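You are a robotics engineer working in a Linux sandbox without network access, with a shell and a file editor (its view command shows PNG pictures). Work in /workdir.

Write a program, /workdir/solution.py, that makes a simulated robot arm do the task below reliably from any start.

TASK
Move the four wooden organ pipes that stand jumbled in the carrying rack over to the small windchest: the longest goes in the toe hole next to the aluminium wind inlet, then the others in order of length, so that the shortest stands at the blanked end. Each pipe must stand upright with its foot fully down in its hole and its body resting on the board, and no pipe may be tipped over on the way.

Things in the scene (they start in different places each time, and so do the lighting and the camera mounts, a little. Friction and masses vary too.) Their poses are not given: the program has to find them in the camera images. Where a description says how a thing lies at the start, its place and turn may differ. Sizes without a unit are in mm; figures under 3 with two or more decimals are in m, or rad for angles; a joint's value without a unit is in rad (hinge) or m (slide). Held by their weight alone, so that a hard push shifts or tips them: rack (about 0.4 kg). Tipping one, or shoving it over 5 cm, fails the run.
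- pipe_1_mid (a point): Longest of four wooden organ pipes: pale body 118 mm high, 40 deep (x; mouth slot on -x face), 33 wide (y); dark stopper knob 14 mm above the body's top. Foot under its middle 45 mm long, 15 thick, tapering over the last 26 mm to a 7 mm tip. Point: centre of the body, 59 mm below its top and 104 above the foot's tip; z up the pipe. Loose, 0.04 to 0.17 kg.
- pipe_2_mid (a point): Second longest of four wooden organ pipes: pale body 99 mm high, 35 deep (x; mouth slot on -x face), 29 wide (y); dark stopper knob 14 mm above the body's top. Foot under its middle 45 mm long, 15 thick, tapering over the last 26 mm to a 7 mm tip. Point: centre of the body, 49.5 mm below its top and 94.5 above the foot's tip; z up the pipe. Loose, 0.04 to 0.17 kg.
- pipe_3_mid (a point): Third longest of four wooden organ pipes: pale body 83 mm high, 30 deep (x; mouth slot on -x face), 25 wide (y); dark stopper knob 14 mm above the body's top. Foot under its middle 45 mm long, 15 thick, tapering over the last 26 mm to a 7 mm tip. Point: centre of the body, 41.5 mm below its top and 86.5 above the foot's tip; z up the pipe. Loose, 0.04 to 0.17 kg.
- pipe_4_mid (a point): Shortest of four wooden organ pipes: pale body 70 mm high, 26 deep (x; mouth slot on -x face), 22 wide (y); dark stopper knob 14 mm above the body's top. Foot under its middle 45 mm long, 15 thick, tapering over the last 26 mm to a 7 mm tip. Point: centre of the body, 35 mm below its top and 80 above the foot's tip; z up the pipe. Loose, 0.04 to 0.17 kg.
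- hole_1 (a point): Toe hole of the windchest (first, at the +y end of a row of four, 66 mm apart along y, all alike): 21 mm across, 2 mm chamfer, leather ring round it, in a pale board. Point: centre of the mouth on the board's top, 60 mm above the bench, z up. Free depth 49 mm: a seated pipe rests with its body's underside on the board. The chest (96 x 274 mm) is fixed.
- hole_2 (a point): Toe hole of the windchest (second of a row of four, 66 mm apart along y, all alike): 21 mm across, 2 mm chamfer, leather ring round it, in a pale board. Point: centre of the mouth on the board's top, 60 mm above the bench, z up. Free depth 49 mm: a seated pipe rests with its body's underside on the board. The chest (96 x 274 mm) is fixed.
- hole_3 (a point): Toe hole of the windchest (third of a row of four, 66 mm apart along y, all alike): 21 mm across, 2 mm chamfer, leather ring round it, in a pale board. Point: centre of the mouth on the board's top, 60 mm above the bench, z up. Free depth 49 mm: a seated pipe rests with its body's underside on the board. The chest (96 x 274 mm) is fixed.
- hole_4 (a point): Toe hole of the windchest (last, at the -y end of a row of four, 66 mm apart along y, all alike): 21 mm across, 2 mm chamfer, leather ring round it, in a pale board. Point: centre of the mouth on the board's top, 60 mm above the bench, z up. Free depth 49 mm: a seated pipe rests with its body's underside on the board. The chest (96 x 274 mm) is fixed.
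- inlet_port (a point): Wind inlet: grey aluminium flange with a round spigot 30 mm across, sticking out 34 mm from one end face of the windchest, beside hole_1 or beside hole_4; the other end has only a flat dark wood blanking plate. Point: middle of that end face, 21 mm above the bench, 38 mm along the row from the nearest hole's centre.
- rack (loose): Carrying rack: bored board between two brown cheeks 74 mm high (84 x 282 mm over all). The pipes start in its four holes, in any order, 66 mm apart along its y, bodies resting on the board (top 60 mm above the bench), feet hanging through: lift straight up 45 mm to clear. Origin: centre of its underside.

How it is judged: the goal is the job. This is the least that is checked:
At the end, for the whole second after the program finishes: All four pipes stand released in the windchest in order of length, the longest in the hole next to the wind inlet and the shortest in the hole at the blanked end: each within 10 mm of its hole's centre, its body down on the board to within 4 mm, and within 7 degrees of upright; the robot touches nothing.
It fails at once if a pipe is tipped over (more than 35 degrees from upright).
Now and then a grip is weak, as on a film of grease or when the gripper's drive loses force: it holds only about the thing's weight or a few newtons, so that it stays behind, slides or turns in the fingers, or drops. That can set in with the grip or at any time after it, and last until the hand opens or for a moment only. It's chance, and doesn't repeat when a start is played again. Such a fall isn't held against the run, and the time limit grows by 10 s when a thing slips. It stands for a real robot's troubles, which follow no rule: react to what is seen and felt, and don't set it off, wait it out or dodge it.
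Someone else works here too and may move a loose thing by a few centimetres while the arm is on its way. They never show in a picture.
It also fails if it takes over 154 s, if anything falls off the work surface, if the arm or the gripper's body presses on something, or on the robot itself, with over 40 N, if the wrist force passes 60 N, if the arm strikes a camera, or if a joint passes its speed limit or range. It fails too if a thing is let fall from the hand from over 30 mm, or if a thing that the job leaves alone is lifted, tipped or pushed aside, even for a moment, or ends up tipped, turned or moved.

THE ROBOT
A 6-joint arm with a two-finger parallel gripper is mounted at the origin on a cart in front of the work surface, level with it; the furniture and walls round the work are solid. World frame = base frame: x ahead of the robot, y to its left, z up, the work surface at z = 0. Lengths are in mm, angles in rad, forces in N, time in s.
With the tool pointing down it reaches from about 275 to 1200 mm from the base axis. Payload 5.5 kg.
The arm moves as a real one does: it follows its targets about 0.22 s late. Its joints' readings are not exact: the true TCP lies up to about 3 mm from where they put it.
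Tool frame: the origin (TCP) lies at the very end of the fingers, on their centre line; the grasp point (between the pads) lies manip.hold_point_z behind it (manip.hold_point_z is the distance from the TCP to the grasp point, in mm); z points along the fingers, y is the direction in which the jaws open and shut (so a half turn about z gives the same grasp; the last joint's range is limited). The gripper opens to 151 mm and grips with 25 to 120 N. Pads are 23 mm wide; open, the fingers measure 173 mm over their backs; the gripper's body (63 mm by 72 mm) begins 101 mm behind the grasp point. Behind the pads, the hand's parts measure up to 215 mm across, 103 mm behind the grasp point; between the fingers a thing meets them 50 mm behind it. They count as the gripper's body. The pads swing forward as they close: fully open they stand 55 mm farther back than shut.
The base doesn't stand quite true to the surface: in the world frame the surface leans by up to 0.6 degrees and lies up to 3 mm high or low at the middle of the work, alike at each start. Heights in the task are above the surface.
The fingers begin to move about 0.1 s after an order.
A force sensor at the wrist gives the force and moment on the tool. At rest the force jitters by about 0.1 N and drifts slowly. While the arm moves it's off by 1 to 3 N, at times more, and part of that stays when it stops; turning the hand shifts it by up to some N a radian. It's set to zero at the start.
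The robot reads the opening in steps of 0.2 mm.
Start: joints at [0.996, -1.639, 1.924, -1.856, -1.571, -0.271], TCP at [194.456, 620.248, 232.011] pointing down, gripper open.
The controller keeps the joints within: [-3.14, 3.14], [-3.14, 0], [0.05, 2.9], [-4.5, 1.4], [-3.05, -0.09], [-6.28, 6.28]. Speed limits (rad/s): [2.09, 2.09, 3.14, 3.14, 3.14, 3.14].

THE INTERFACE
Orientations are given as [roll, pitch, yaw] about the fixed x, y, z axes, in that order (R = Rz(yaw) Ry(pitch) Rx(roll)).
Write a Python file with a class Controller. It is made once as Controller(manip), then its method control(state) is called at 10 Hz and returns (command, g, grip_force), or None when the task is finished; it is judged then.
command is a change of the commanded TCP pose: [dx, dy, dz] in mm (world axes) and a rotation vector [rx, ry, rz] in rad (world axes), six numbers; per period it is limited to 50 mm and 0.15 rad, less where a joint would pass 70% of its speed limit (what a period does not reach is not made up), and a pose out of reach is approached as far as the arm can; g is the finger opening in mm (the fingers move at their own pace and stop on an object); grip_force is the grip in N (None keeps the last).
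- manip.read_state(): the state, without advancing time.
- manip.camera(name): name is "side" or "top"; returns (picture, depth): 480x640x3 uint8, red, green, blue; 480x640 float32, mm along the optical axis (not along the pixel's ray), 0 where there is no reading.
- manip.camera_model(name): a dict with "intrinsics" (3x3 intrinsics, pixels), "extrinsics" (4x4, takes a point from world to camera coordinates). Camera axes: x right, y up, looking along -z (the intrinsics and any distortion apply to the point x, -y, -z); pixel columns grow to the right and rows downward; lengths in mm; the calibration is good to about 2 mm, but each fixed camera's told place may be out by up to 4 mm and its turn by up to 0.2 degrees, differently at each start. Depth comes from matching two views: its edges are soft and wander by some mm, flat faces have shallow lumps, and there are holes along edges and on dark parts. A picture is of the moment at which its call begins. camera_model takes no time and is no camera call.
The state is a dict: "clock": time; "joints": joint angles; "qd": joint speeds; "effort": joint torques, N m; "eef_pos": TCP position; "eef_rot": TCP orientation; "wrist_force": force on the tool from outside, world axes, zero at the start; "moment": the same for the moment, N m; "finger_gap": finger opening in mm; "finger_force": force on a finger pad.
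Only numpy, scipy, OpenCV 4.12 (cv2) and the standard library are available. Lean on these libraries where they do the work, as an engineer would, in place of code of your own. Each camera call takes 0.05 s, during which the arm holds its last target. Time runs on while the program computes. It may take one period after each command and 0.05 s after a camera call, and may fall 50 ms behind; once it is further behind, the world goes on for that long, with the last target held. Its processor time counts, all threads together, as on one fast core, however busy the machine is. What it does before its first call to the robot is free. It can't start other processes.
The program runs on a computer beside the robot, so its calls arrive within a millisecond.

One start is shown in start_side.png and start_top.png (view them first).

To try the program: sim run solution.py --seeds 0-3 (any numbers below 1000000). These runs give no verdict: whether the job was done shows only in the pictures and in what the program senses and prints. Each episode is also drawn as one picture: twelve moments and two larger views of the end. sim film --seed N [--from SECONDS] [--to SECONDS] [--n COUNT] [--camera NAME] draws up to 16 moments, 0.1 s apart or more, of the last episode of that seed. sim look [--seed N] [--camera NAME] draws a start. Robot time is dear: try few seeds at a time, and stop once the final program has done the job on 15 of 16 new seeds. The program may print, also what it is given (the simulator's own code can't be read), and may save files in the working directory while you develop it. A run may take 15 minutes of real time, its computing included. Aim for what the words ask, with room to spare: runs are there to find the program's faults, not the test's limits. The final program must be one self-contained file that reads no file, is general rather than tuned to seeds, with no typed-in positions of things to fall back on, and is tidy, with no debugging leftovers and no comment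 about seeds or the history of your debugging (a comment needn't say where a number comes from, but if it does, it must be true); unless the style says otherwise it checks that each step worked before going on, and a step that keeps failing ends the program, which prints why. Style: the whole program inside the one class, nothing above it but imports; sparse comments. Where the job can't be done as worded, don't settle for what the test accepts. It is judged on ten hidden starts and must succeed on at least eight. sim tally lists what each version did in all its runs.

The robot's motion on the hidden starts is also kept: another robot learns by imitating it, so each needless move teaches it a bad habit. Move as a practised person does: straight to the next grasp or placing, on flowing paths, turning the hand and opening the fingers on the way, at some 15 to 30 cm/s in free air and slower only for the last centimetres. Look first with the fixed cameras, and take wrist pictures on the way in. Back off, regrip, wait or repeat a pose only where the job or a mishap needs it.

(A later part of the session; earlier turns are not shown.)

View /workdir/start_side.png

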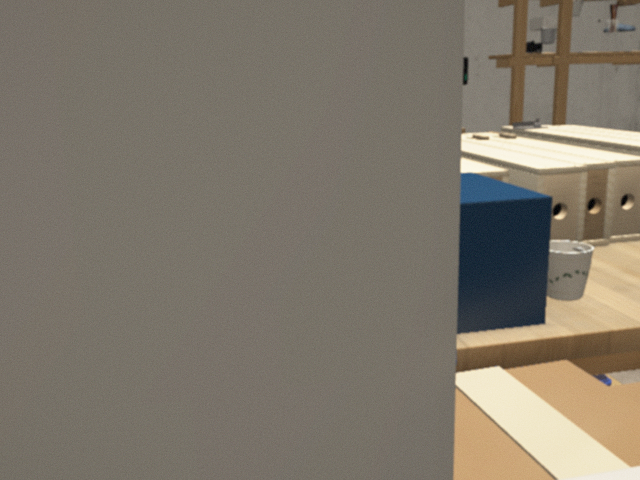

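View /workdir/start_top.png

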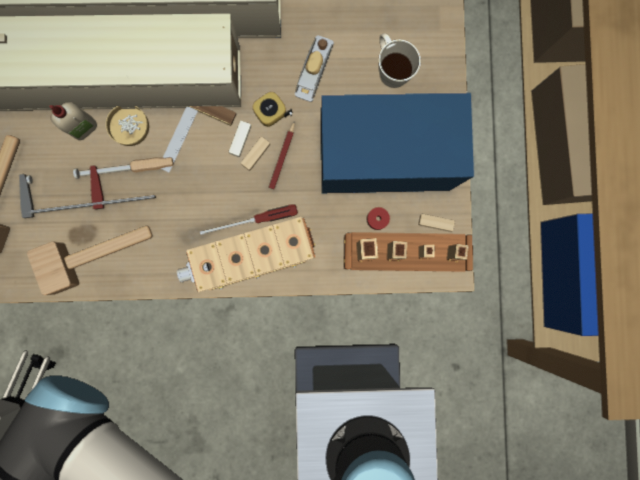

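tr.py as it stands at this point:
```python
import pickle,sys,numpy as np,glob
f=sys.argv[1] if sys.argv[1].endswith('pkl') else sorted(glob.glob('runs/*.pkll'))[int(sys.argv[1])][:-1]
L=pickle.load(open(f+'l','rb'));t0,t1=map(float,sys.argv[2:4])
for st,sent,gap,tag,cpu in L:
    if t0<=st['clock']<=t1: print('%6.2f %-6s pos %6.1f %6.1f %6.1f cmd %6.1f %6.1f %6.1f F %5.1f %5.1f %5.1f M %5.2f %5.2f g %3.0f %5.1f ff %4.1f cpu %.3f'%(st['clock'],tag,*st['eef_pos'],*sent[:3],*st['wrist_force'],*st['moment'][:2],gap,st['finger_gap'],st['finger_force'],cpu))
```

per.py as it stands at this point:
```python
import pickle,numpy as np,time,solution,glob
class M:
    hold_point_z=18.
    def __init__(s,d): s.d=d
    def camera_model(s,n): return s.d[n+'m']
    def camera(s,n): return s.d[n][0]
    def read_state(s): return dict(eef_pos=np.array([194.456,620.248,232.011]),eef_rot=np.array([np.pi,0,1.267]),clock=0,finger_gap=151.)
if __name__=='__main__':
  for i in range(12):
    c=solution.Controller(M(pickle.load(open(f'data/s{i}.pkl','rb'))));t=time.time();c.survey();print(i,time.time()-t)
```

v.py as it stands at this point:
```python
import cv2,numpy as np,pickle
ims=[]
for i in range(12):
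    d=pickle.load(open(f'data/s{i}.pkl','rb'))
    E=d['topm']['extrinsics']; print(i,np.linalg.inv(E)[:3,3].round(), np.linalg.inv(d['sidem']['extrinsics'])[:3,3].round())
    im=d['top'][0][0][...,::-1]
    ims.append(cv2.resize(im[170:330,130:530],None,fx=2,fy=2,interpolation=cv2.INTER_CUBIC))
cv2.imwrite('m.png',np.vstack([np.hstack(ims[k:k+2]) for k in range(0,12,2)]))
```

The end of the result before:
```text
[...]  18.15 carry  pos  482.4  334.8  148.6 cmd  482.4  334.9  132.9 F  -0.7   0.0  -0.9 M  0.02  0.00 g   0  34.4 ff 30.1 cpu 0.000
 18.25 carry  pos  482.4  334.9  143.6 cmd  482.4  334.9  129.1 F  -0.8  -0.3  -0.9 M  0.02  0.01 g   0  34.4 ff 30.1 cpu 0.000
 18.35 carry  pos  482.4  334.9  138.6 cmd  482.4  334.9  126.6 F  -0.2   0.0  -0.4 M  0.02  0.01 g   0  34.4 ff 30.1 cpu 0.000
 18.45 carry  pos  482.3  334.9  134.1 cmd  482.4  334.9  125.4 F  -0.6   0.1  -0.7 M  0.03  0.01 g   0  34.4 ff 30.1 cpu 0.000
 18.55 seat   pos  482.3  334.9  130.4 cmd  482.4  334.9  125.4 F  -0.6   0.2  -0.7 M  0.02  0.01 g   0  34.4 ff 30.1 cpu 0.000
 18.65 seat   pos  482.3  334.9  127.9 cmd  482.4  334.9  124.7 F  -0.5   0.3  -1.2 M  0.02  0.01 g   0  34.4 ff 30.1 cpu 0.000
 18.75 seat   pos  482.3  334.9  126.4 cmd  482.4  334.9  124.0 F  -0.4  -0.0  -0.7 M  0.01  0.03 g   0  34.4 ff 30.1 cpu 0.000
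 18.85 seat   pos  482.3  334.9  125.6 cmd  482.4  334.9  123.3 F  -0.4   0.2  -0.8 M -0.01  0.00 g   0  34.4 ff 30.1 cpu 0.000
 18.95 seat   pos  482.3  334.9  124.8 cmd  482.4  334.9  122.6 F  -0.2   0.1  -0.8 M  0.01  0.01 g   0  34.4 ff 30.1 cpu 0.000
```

View /workdir/pics/film_13_0.png

```bash
cd /workdir; python3 tr.py -1 19 43 | awk 'NR%2==0' | grep -v " go " | cut -c1-125; ls -la runs
cat > v4.py <<'E'
from per import *
import cv2,io,contextlib
out=[]
for i in range(12):
    c=solution.Controller(M(pickle.load(open(f'data/s{i}.pkl','rb'))))
    with contextlib.redirect_stdout(io.StringIO()): c.survey()
    d=c.holes[0]-c.holes[1];yaw=np.arctan2(d[1],d[0])
    o=c.patch(c.rgb,np.r_[c.holes[0]+d/66*30,yaw],c.grid(50,25,.2),35)[...,::-1].astype('u1').copy()
    for x in (0,4,38,72): cv2.line(o,(100+5*x,0),(100+5*x,100),(0,0,255),1)
    out.append(o)
cv2.imwrite('m.png',np.vstack([np.hstack(out[k:k+3]) for k in range(0,12,3)]))
E
python3 v4.py
```

View /workdir/m.png

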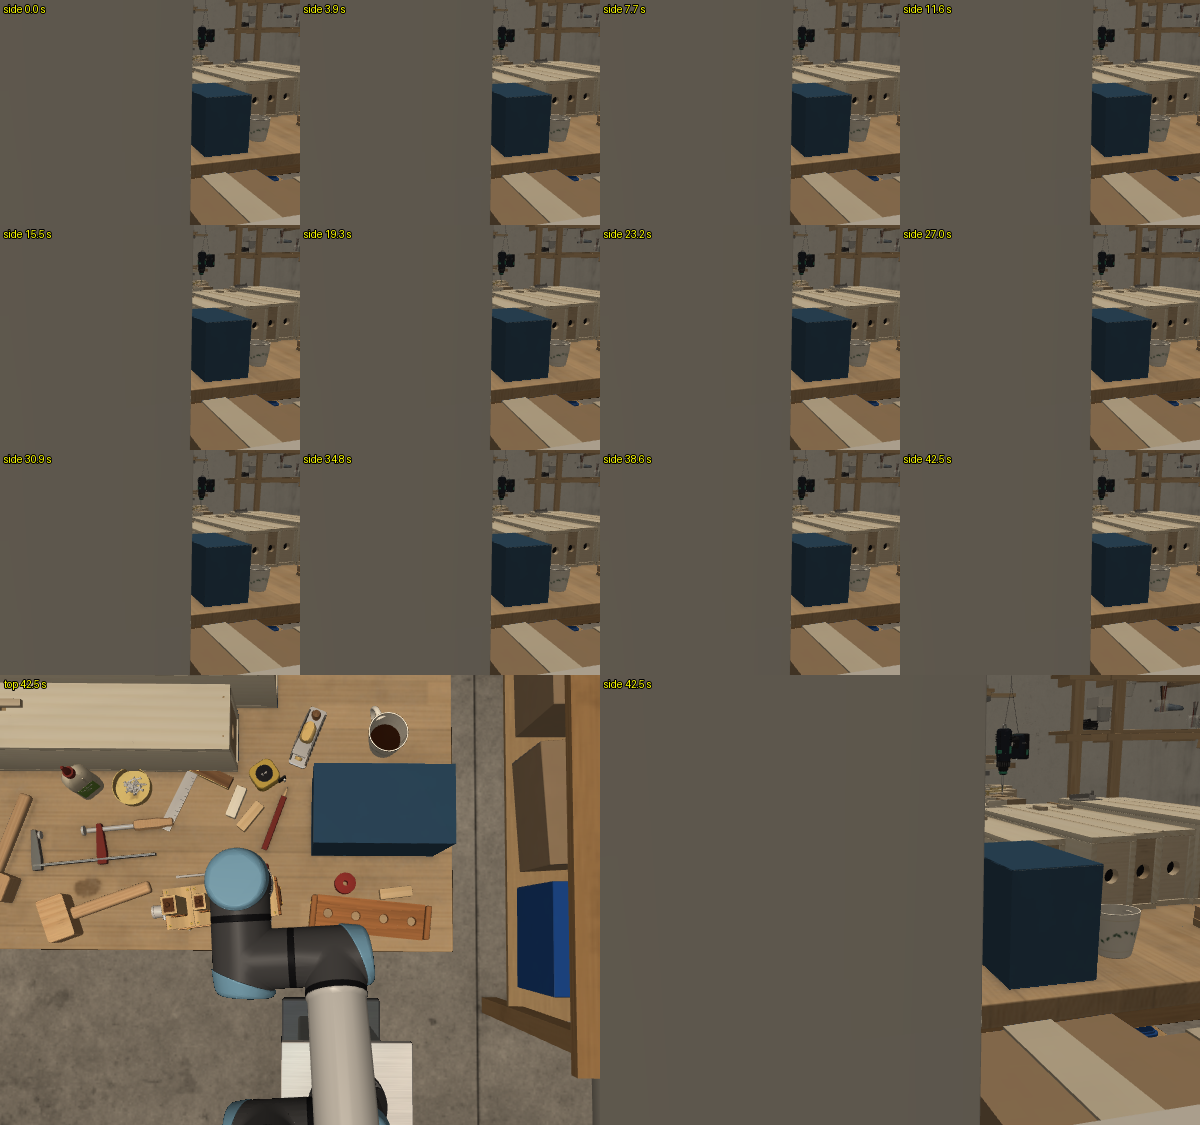

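```text
 19.15 seat   pos  482.3  334.9  123.4 cmd  482.4  334.9  121.2 F  -0.3  -0.1  -0.7 M  0.01  0.01 g   0  34.4 ff 30.1 cpu 0.0
 19.35 seat   pos  482.3  334.9  122.0 cmd  482.4  334.9  119.8 F  -0.4  -0.0  -1.0 M  0.01  0.02 g   0  34.4 ff 30.1 cpu 0.0
 19.55 seat   pos  482.3  334.9  120.6 cmd  482.4  334.9  118.4 F  -0.3   0.1  -0.8 M  0.02  0.02 g   0  34.4 ff 30.1 cpu 0.0
 19.75 seat   pos  482.3  334.9  119.2 cmd  482.4  334.9  117.0 F  -0.4   0.0  -0.6 M  0.01  0.01 g   0  34.4 ff 30.1 cpu 0.0
 19.95 seat   pos  482.3  334.9  117.8 cmd  482.4  334.9  115.6 F  -0.4  -0.1  -0.6 M  0.01  0.02 g   0  34.4 ff 30.1 cpu 0.0
 20.15 open   pos  482.4  334.9  116.5 cmd  482.4  334.9  114.9 F  -2.0  -0.7   6.9 M -0.33  0.89 g   0  34.4 ff 31.0 cpu 0.0
 20.35 open   pos  483.1  335.1  116.3 cmd  482.4  334.9  114.9 F  -4.6  -1.7  18.4 M -0.87  2.16 g   0  34.4 ff 32.4 cpu 0.0
 20.55 open   pos  483.3  335.2  116.3 cmd  482.4  334.9  114.9 F  -6.1  -2.5  22.0 M -1.21  2.92 g  71  34.4 ff 32.8 cpu 0.0
 20.75 open   pos  482.5  334.9  115.2 cmd  482.4  334.9  114.9 F  -0.6   0.0  -0.1 M -0.00  0.04 g  71  48.6 ff  0.0 cpu 0.0
 20.95 open   pos  482.4  334.9  114.9 cmd  482.4  334.9  114.9 F  -0.4   0.2   0.2 M  0.00  0.01 g  71  71.0 ff  0.0 cpu 0.0
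 21.15 open   pos  482.4  334.9  114.9 cmd  482.4  334.9  114.9 F  -0.3   0.2   0.1 M  0.01  0.00 g  71  71.0 ff  0.0 cpu 0.0
 24.40 close  pos  444.7 -148.8  105.2 cmd  444.7 -149.0   96.2 F  -0.4   0.2  -0.4 M  0.02  0.00 g  66  66.0 ff  0.0 cpu 0.0
 24.60 close  pos  444.6 -148.9   98.2 cmd  444.7 -149.0   96.2 F  -0.2   0.2   0.1 M  0.03 -0.01 g   0  66.0 ff  0.0 cpu 0.0
 24.80 close  pos  444.6 -149.0   96.5 cmd  444.7 -149.0   96.2 F  -0.4   0.4   0.0 M  0.02 -0.02 g   0  35.7 ff  0.0 cpu 0.0
 25.00 close  pos  444.9 -149.2   96.6 cmd  444.7 -149.0   96.2 F  -1.9   1.0   6.1 M  0.40  0.72 g   0  29.2 ff 30.2 cpu 0.0
 25.20 close  pos  444.9 -149.2   96.5 cmd  444.7 -149.0   96.2 F  -2.1   1.2   6.8 M  0.48  0.89 g   0  29.2 ff 30.3 cpu 0.0
 25.40 close  pos  444.9 -149.2   96.5 cmd  444.7 -149.0   96.2 F  -2.1   1.1   6.9 M  0.50  0.91 g   0  29.2 ff 30.3 cpu 0.0
 25.60 carry  pos  444.9 -149.2   96.6 cmd  444.7 -149.0  105.2 F  -1.2   0.6   3.5 M  0.33  0.49 g   0  29.2 ff 29.9 cpu 0.0
 25.80 carry  pos  444.5 -148.8  100.5 cmd  444.7 -149.0  131.9 F  -0.6   0.0  -1.9 M  0.03 -0.01 g   0  29.2 ff 30.0 cpu 0.0
 26.00 carry  pos  444.6 -148.9  117.7 cmd  445.3 -142.9  172.5 F  -0.7  -0.0  -1.8 M  0.02 -0.02 g   0  29.2 ff 30.0 cpu 0.0
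 26.20 carry  pos  445.4 -146.5  150.5 cmd  448.5 -114.9  211.9 F  -0.7  -1.2  -2.4 M -0.13 -0.00 g   0  29.2 ff 30.0 cpu 0.0
 26.40 carry  pos  447.8 -129.6  189.4 cmd  453.4  -70.5  238.9 F   0.6  -2.1  -0.5 M -0.16  0.03 g   0  29.2 ff 30.0 cpu 0.0
 26.60 carry  pos  452.0  -94.5  222.4 cmd  459.0  -20.0  248.6 F  -0.9   0.1   0.8 M -0.07 -0.00 g   0  29.2 ff 30.0 cpu 0.0
 26.80 carry  pos  457.3  -48.5  241.4 cmd  465.0   33.2  245.4 F  -1.2  -0.4   0.1 M -0.03  0.00 g   0  29.2 ff 30.0 cpu 0.0
 27.00 carry  pos  463.0    2.7  245.7 cmd  470.8   85.7  235.5 F  -1.3  -0.7   0.1 M  0.01  0.02 g   0  29.2 ff 30.0 cpu 0.0
 27.20 carry  pos  468.9   55.1  240.4 cmd  476.6  137.9  222.8 F  -1.2  -0.4  -0.2 M  0.04  0.01 g   0  29.2 ff 30.0 cpu 0.0
 27.40 carry  pos  474.7  107.2  229.7 cmd  482.4  190.1  210.0 F  -0.5  -0.0  -0.5 M  0.03 -0.00 g   0  29.2 ff 30.0 cpu 0.0
 27.60 carry  pos  480.5  159.3  217.5 cmd  488.0  239.8  196.1 F  -0.5   0.4  -0.4 M  0.02 -0.00 g   0  29.2 ff 30.0 cpu 0.0
 27.80 carry  pos  486.1  210.3  204.3 cmd  491.0  266.6  173.1 F   0.4   1.6  -0.5 M  0.16 -0.01 g   0  29.2 ff 30.0 cpu 0.0
 28.00 carry  pos  489.9  248.8  185.6 cmd  491.3  269.5  152.4 F   0.2   1.4  -0.5 M  0.26 -0.01 g   0  29.2 ff 30.0 cpu 0.0
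 28.20 carry  pos  491.0  265.0  164.1 cmd  491.3  269.5  141.9 F  -0.7   0.7  -1.5 M  0.14  0.00 g   0  29.2 ff 30.0 cpu 0.0
 28.40 carry  pos  491.2  268.7  148.9 cmd  491.3  269.5  131.9 F  -0.5   0.1  -0.7 M  0.03  0.01 g   0  29.2 ff 30.0 cpu 0.0
 28.60 carry  pos  491.2  269.4  137.8 cmd  491.3  269.5  121.9 F  -0.2   0.1  -1.4 M  0.03  0.01 g   0  29.2 ff 30.0 cpu 0.0
 28.80 carry  pos  491.3  269.5  127.6 cmd  491.3  269.5  112.9 F  -0.4  -0.1  -0.6 M  0.02  0.03 g   0  29.2 ff 30.0 cpu 0.0
 29.00 carry  pos  491.2  269.5  118.0 cmd  491.3  269.5  108.8 F   0.1   0.0  -0.6 M  0.03  0.02 g   0  29.2 ff 30.0 cpu 0.0
 29.20 seat   pos  491.2  269.5  111.5 cmd  491.3  269.5  108.7 F  -0.4  -0.3  -1.0 M  0.04  0.00 g   0  29.2 ff 30.0 cpu 0.0
 29.40 seat   pos  491.2  269.5  109.1 cmd  491.3  269.5  107.3 F  -0.5   0.0  -0.8 M  0.02 -0.00 g   0  29.2 ff 30.0 cpu 0.0
 29.60 seat   pos  491.2  269.5  107.9 cmd  491.3  269.5  105.9 F  -0.5   0.2  -1.1 M  0.02  0.01 g   0  29.2 ff 30.0 cpu 0.0
 29.80 seat   pos  491.2  269.5  106.6 cmd  491.3  269.5  104.5 F  -0.4   0.3  -0.8 M  0.03  0.01 g   0  29.2 ff 30.0 cpu 0.0
 30.00 seat   pos  491.2  269.5  105.2 cmd  491.3  269.5  103.1 F  -0.3   0.2  -1.1 M  0.04  0.01 g   0  29.2 ff 30.0 cpu 0.0
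 30.20 seat   pos  491.2  269.5  103.8 cmd  491.3  269.5  101.7 F  -0.3   0.0  -0.8 M  0.02  0.01 g   0  29.2 ff 30.0 cpu 0.0
 30.40 seat   pos  491.2  269.5  102.4 cmd  491.3  269.5  100.3 F  -0.1   0.1  -0.9 M  0.02  0.02 g   0  29.2 ff 30.0 cpu 0.0
 30.60 seat   pos  491.2  269.5  101.0 cmd  491.3  269.5   98.9 F  -0.2  -0.0  -0.8 M  0.02  0.00 g   0  29.2 ff 30.0 cpu 0.0
 30.80 open   pos  491.5  269.5  100.0 cmd  491.3  269.5   98.2 F  -3.1  -0.6  10.5 M -0.33  1.31 g   0  29.2 ff 31.5 cpu 0.0
 31.00 open   pos  492.3  269.7   99.8 cmd  491.3  269.5   98.2 F  -6.1  -1.4  23.2 M -0.67  2.71 g   0  29.2 ff 33.1 cpu 0.0
 31.20 open   pos  492.5  269.7   99.8 cmd  491.3  269.5   98.2 F  -6.7  -1.6  25.7 M -0.75  3.06 g  66  29.2 ff 33.4 cpu 0.0
 31.40 open   pos  491.5  269.5   98.5 cmd  491.3  269.5   98.2 F  -0.6  -0.0  -0.1 M  0.01  0.04 g  66  43.6 ff  0.0 cpu 0.0
 31.60 open   pos  491.3  269.5   98.2 cmd  491.3  269.5   98.2 F  -0.3   0.0   0.1 M  0.01  0.00 g  66  66.0 ff  0.0 cpu 0.0
 31.80 open   pos  491.3  269.5   98.2 cmd  491.3  269.5   98.2 F  -0.3   0.0   0.2 M  0.02  0.01 g  66  66.0 ff  0.0 cpu 0.0
 34.40 close  pos  455.6  -17.2   90.0 cmd  455.6  -17.3   84.7 F  -0.2  -0.1  -0.5 M  0.01 -0.02 g   0  62.0 ff  0.0 cpu 0.0
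 34.60 close  pos  455.6  -17.2   85.7 cmd  455.6  -17.3   84.7 F  -0.1  -0.0  -0.0 M  0.03 -0.01 g   0  47.6 ff  0.0 cpu 0.0
 34.80 close  pos  455.8  -17.4   85.1 cmd  455.6  -17.3   84.7 F  -1.7   0.8   5.8 M  0.28  0.73 g   0  25.2 ff 29.7 cpu 0.0
 35.00 close  pos  455.9  -17.4   85.1 cmd  455.6  -17.3   84.7 F  -2.4   0.9   7.4 M  0.36  1.03 g   0  25.2 ff 29.9 cpu 0.0
 35.20 close  pos  455.9  -17.4   85.1 cmd  455.6  -17.3   84.7 F  -2.4   1.0   7.5 M  0.37  1.04 g   0  25.2 ff 29.9 cpu 0.0
 35.40 carry  pos  455.9  -17.4   85.0 cmd  455.6  -17.3   87.2 F   0.1   0.1   3.3 M  0.05 -0.04 g   0  25.2 ff 30.6 cpu 0.0
 35.60 carry  pos  455.5  -17.2   85.8 cmd  455.6  -17.3  104.2 F  -0.3   0.1  -1.2 M  0.03 -0.00 g   0  25.2 ff 30.1 cpu 0.0
 35.80 carry  pos  455.4  -17.2   95.5 cmd  455.8  -16.5  140.0 F   0.2   0.3  -1.9 M  0.02  0.01 g   0  25.2 ff 30.1 cpu 0.0
 36.00 carry  pos  455.9  -16.8  120.9 cmd  459.9    4.2  168.9 F   0.0  -0.5  -0.7 M -0.07  0.02 g   0  25.2 ff 30.1 cpu 0.0
 36.20 carry  pos  458.5   -6.4  151.9 cmd  469.4   51.3  175.3 F  -1.2  -1.5  -0.3 M -0.20  0.05 g   0  25.2 ff 30.1 cpu 0.0
 36.40 carry  pos  465.5   26.3  169.8 cmd  480.1  104.3  175.9 F  -0.6   0.5  -0.9 M -0.10  0.03 g   0  25.2 ff 30.1 cpu 0.0
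 36.60 carry  pos  475.3   74.2  174.7 cmd  490.7  157.2  176.5 F   0.2   0.8  -1.1 M -0.01  0.02 g   0  25.2 ff 30.1 cpu 0.0
 36.80 carry  pos  485.8  125.9  176.1 cmd  498.3  194.6  165.6 F  -0.2   0.3  -0.7 M  0.07 -0.01 g   0  25.2 ff 30.1 cpu 0.0
 37.00 carry  pos  494.8  171.3  171.5 cmd  500.2  204.1  145.0 F   0.8   0.9   0.5 M  0.23 -0.03 g   0  25.2 ff 30.1 cpu 0.0
 37.20 carry  pos  499.0  195.9  156.0 cmd  500.2  204.1  131.9 F  -0.0   0.1  -0.7 M  0.19 -0.03 g   0  25.2 ff 30.1 cpu 0.0
 37.40 carry  pos  499.9  202.6  139.6 cmd  500.2  204.1  121.9 F  -0.1   0.2  -0.9 M  0.07  0.01 g   0  25.2 ff 30.1 cpu 0.0
 37.60 carry  pos  500.1  203.8  127.9 cmd  500.2  204.1  111.9 F  -0.5   0.1  -1.2 M  0.02  0.01 g   0  25.2 ff 30.1 cpu 0.0
 37.80 carry  pos  500.2  204.1  117.6 cmd  500.2  204.1  102.0 F  -0.5   0.3  -0.6 M  0.03  0.01 g   0  25.2 ff 29.6 cpu 0.0
 38.00 carry  pos  500.2  204.1  107.6 cmd  500.2  204.1   96.0 F  -0.2   0.4  -0.8 M  0.02  0.01 g   0  25.2 ff 29.4 cpu 0.0
 38.20 seat   pos  500.1  204.1   99.7 cmd  500.2  204.1   95.0 F  -0.2  -0.1  -0.4 M  0.01  0.01 g   0  25.2 ff 29.4 cpu 0.0
 38.40 seat   pos  500.1  204.1   96.0 cmd  500.2  204.1   93.6 F  -0.4  -0.1  -0.5 M  0.01  0.02 g   0  25.2 ff 29.4 cpu 0.0
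 38.60 seat   pos  500.1  204.1   94.4 cmd  500.2  204.1   92.2 F  -0.5   0.1  -0.8 M  0.02  0.01 g   0  25.2 ff 29.4 cpu 0.0
 38.80 seat   pos  500.1  204.1   93.0 cmd  500.2  204.1   90.8 F  -0.1   0.1  -0.7 M  0.02  0.00 g   0  25.2 ff 29.4 cpu 0.0
 39.00 seat   pos  500.1  204.1   91.6 cmd  500.2  204.1   89.4 F  -0.4   0.2  -0.6 M  0.02  0.01 g   0  25.2 ff 29.4 cpu 0.0
 39.20 seat   pos  500.1  204.1   90.2 cmd  500.2  204.1   88.0 F  -0.6   0.3  -0.8 M  0.02  0.01 g   0  25.2 ff 29.4 cpu 0.0
 39.40 seat   pos  500.1  204.1   88.8 cmd  500.2  204.1   86.6 F  -0.3   0.0  -0.5 M  0.02  0.01 g   0  25.2 ff 29.4 cpu 0.0
 39.60 seat   pos  500.1  204.1   87.4 cmd  500.2  204.1   85.2 F  -0.3   0.3  -0.6 M  0.03  0.01 g   0  25.2 ff 29.4 cpu 0.0
 39.80 seat   pos  500.3  204.1   86.2 cmd  500.2  204.1   83.8 F  -1.4   0.1   3.0 M -0.00  0.39 g   0  25.2 ff 29.0 cpu 0.0
 40.00 seat   pos  500.3  204.1   84.8 cmd  500.2  204.1   82.4 F  -1.1   0.1   2.9 M -0.05  0.40 g   0  25.2 ff 28.9 cpu 0.0
 40.20 seat   pos  500.3  204.1   83.4 cmd  500.2  204.1   81.0 F  -1.1   0.0   3.1 M -0.05  0.41 g   0  25.2 ff 28.9 cpu 0.0
 40.40 seat   pos  500.3  204.1   82.0 cmd  500.2  204.1   79.6 F  -1.2   0.0   3.1 M -0.04  0.41 g   0  25.2 ff 28.9 cpu 0.0
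 40.60 open   pos  500.3  204.1   80.6 cmd  500.2  204.1   78.9 F  -1.2   0.2   3.0 M -0.04  0.40 g   0  25.2 ff 28.9 cpu 0.0
 40.80 open   pos  500.3  204.1   79.5 cmd  500.2  204.1   78.9 F  -1.2  -0.0   3.0 M -0.05  0.37 g   0  25.2 ff 28.9 cpu 0.0
 41.00 open   pos  500.3  204.1   79.2 cmd  500.2  204.1   78.9 F  -1.4   0.1   3.1 M -0.06  0.41 g  62  25.2 ff 28.9 cpu 0.0
 41.20 open   pos  500.2  204.1   79.0 cmd  500.2  204.1   78.9 F  -0.4   0.2   0.2 M  0.02  0.02 g  62  39.6 ff  0.0 cpu 0.0
 41.40 open   pos  500.2  204.1   78.9 cmd  500.2  204.1   78.9 F  -0.3   0.1   0.1 M  0.01  0.01 g  62  62.0 ff  0.0 cpu 0.0
 41.60 open   pos  500.2  204.1   78.9 cmd  500.2  204.1   78.9 F  -0.2   0.3   0.1 M  0.02 -0.00 g  62  62.0 ff  0.0 cpu 0.0
 41.80 open   pos  500.2  204.1   79.0 cmd  500.2  204.1   90.9 F  -0.3   0.1  -0.1 M  0.01  0.01 g  62  62.0 ff  0.0 cpu 0.0
 42.00 open   pos  500.0  204.1   84.7 cmd  500.2  204.1  123.9 F   0.0  -0.0  -1.2 M  0.02  0.02 g  62  62.0 ff  0.0 cpu 0.0
 42.20 open   pos  500.3  204.1  106.4 cmd  500.2  204.1  151.9 F   0.4   0.8  -0.4 M  0.03  0.00 g  62  62.0 ff  0.0 cpu 0.0
 42.40 open   pos  500.7  204.1  136.0 cmd  500.2  204.1  158.9 F  -0.5   0.1   0.6 M  0.01 -0.00 g  62  62.0 ff  0.0 cpu 0.0
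total 65764
drwxr-xr-x 2 agent agent     4096 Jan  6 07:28 .
drwxr-xr-x 5 agent agent     4096 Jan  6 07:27 ..
-rw-r--r-- 1 agent agent 67108864 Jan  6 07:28 r17992204711.pkl
-rw-r--r-- 1 agent agent   224071 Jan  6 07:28 r17992204711.pkll
```

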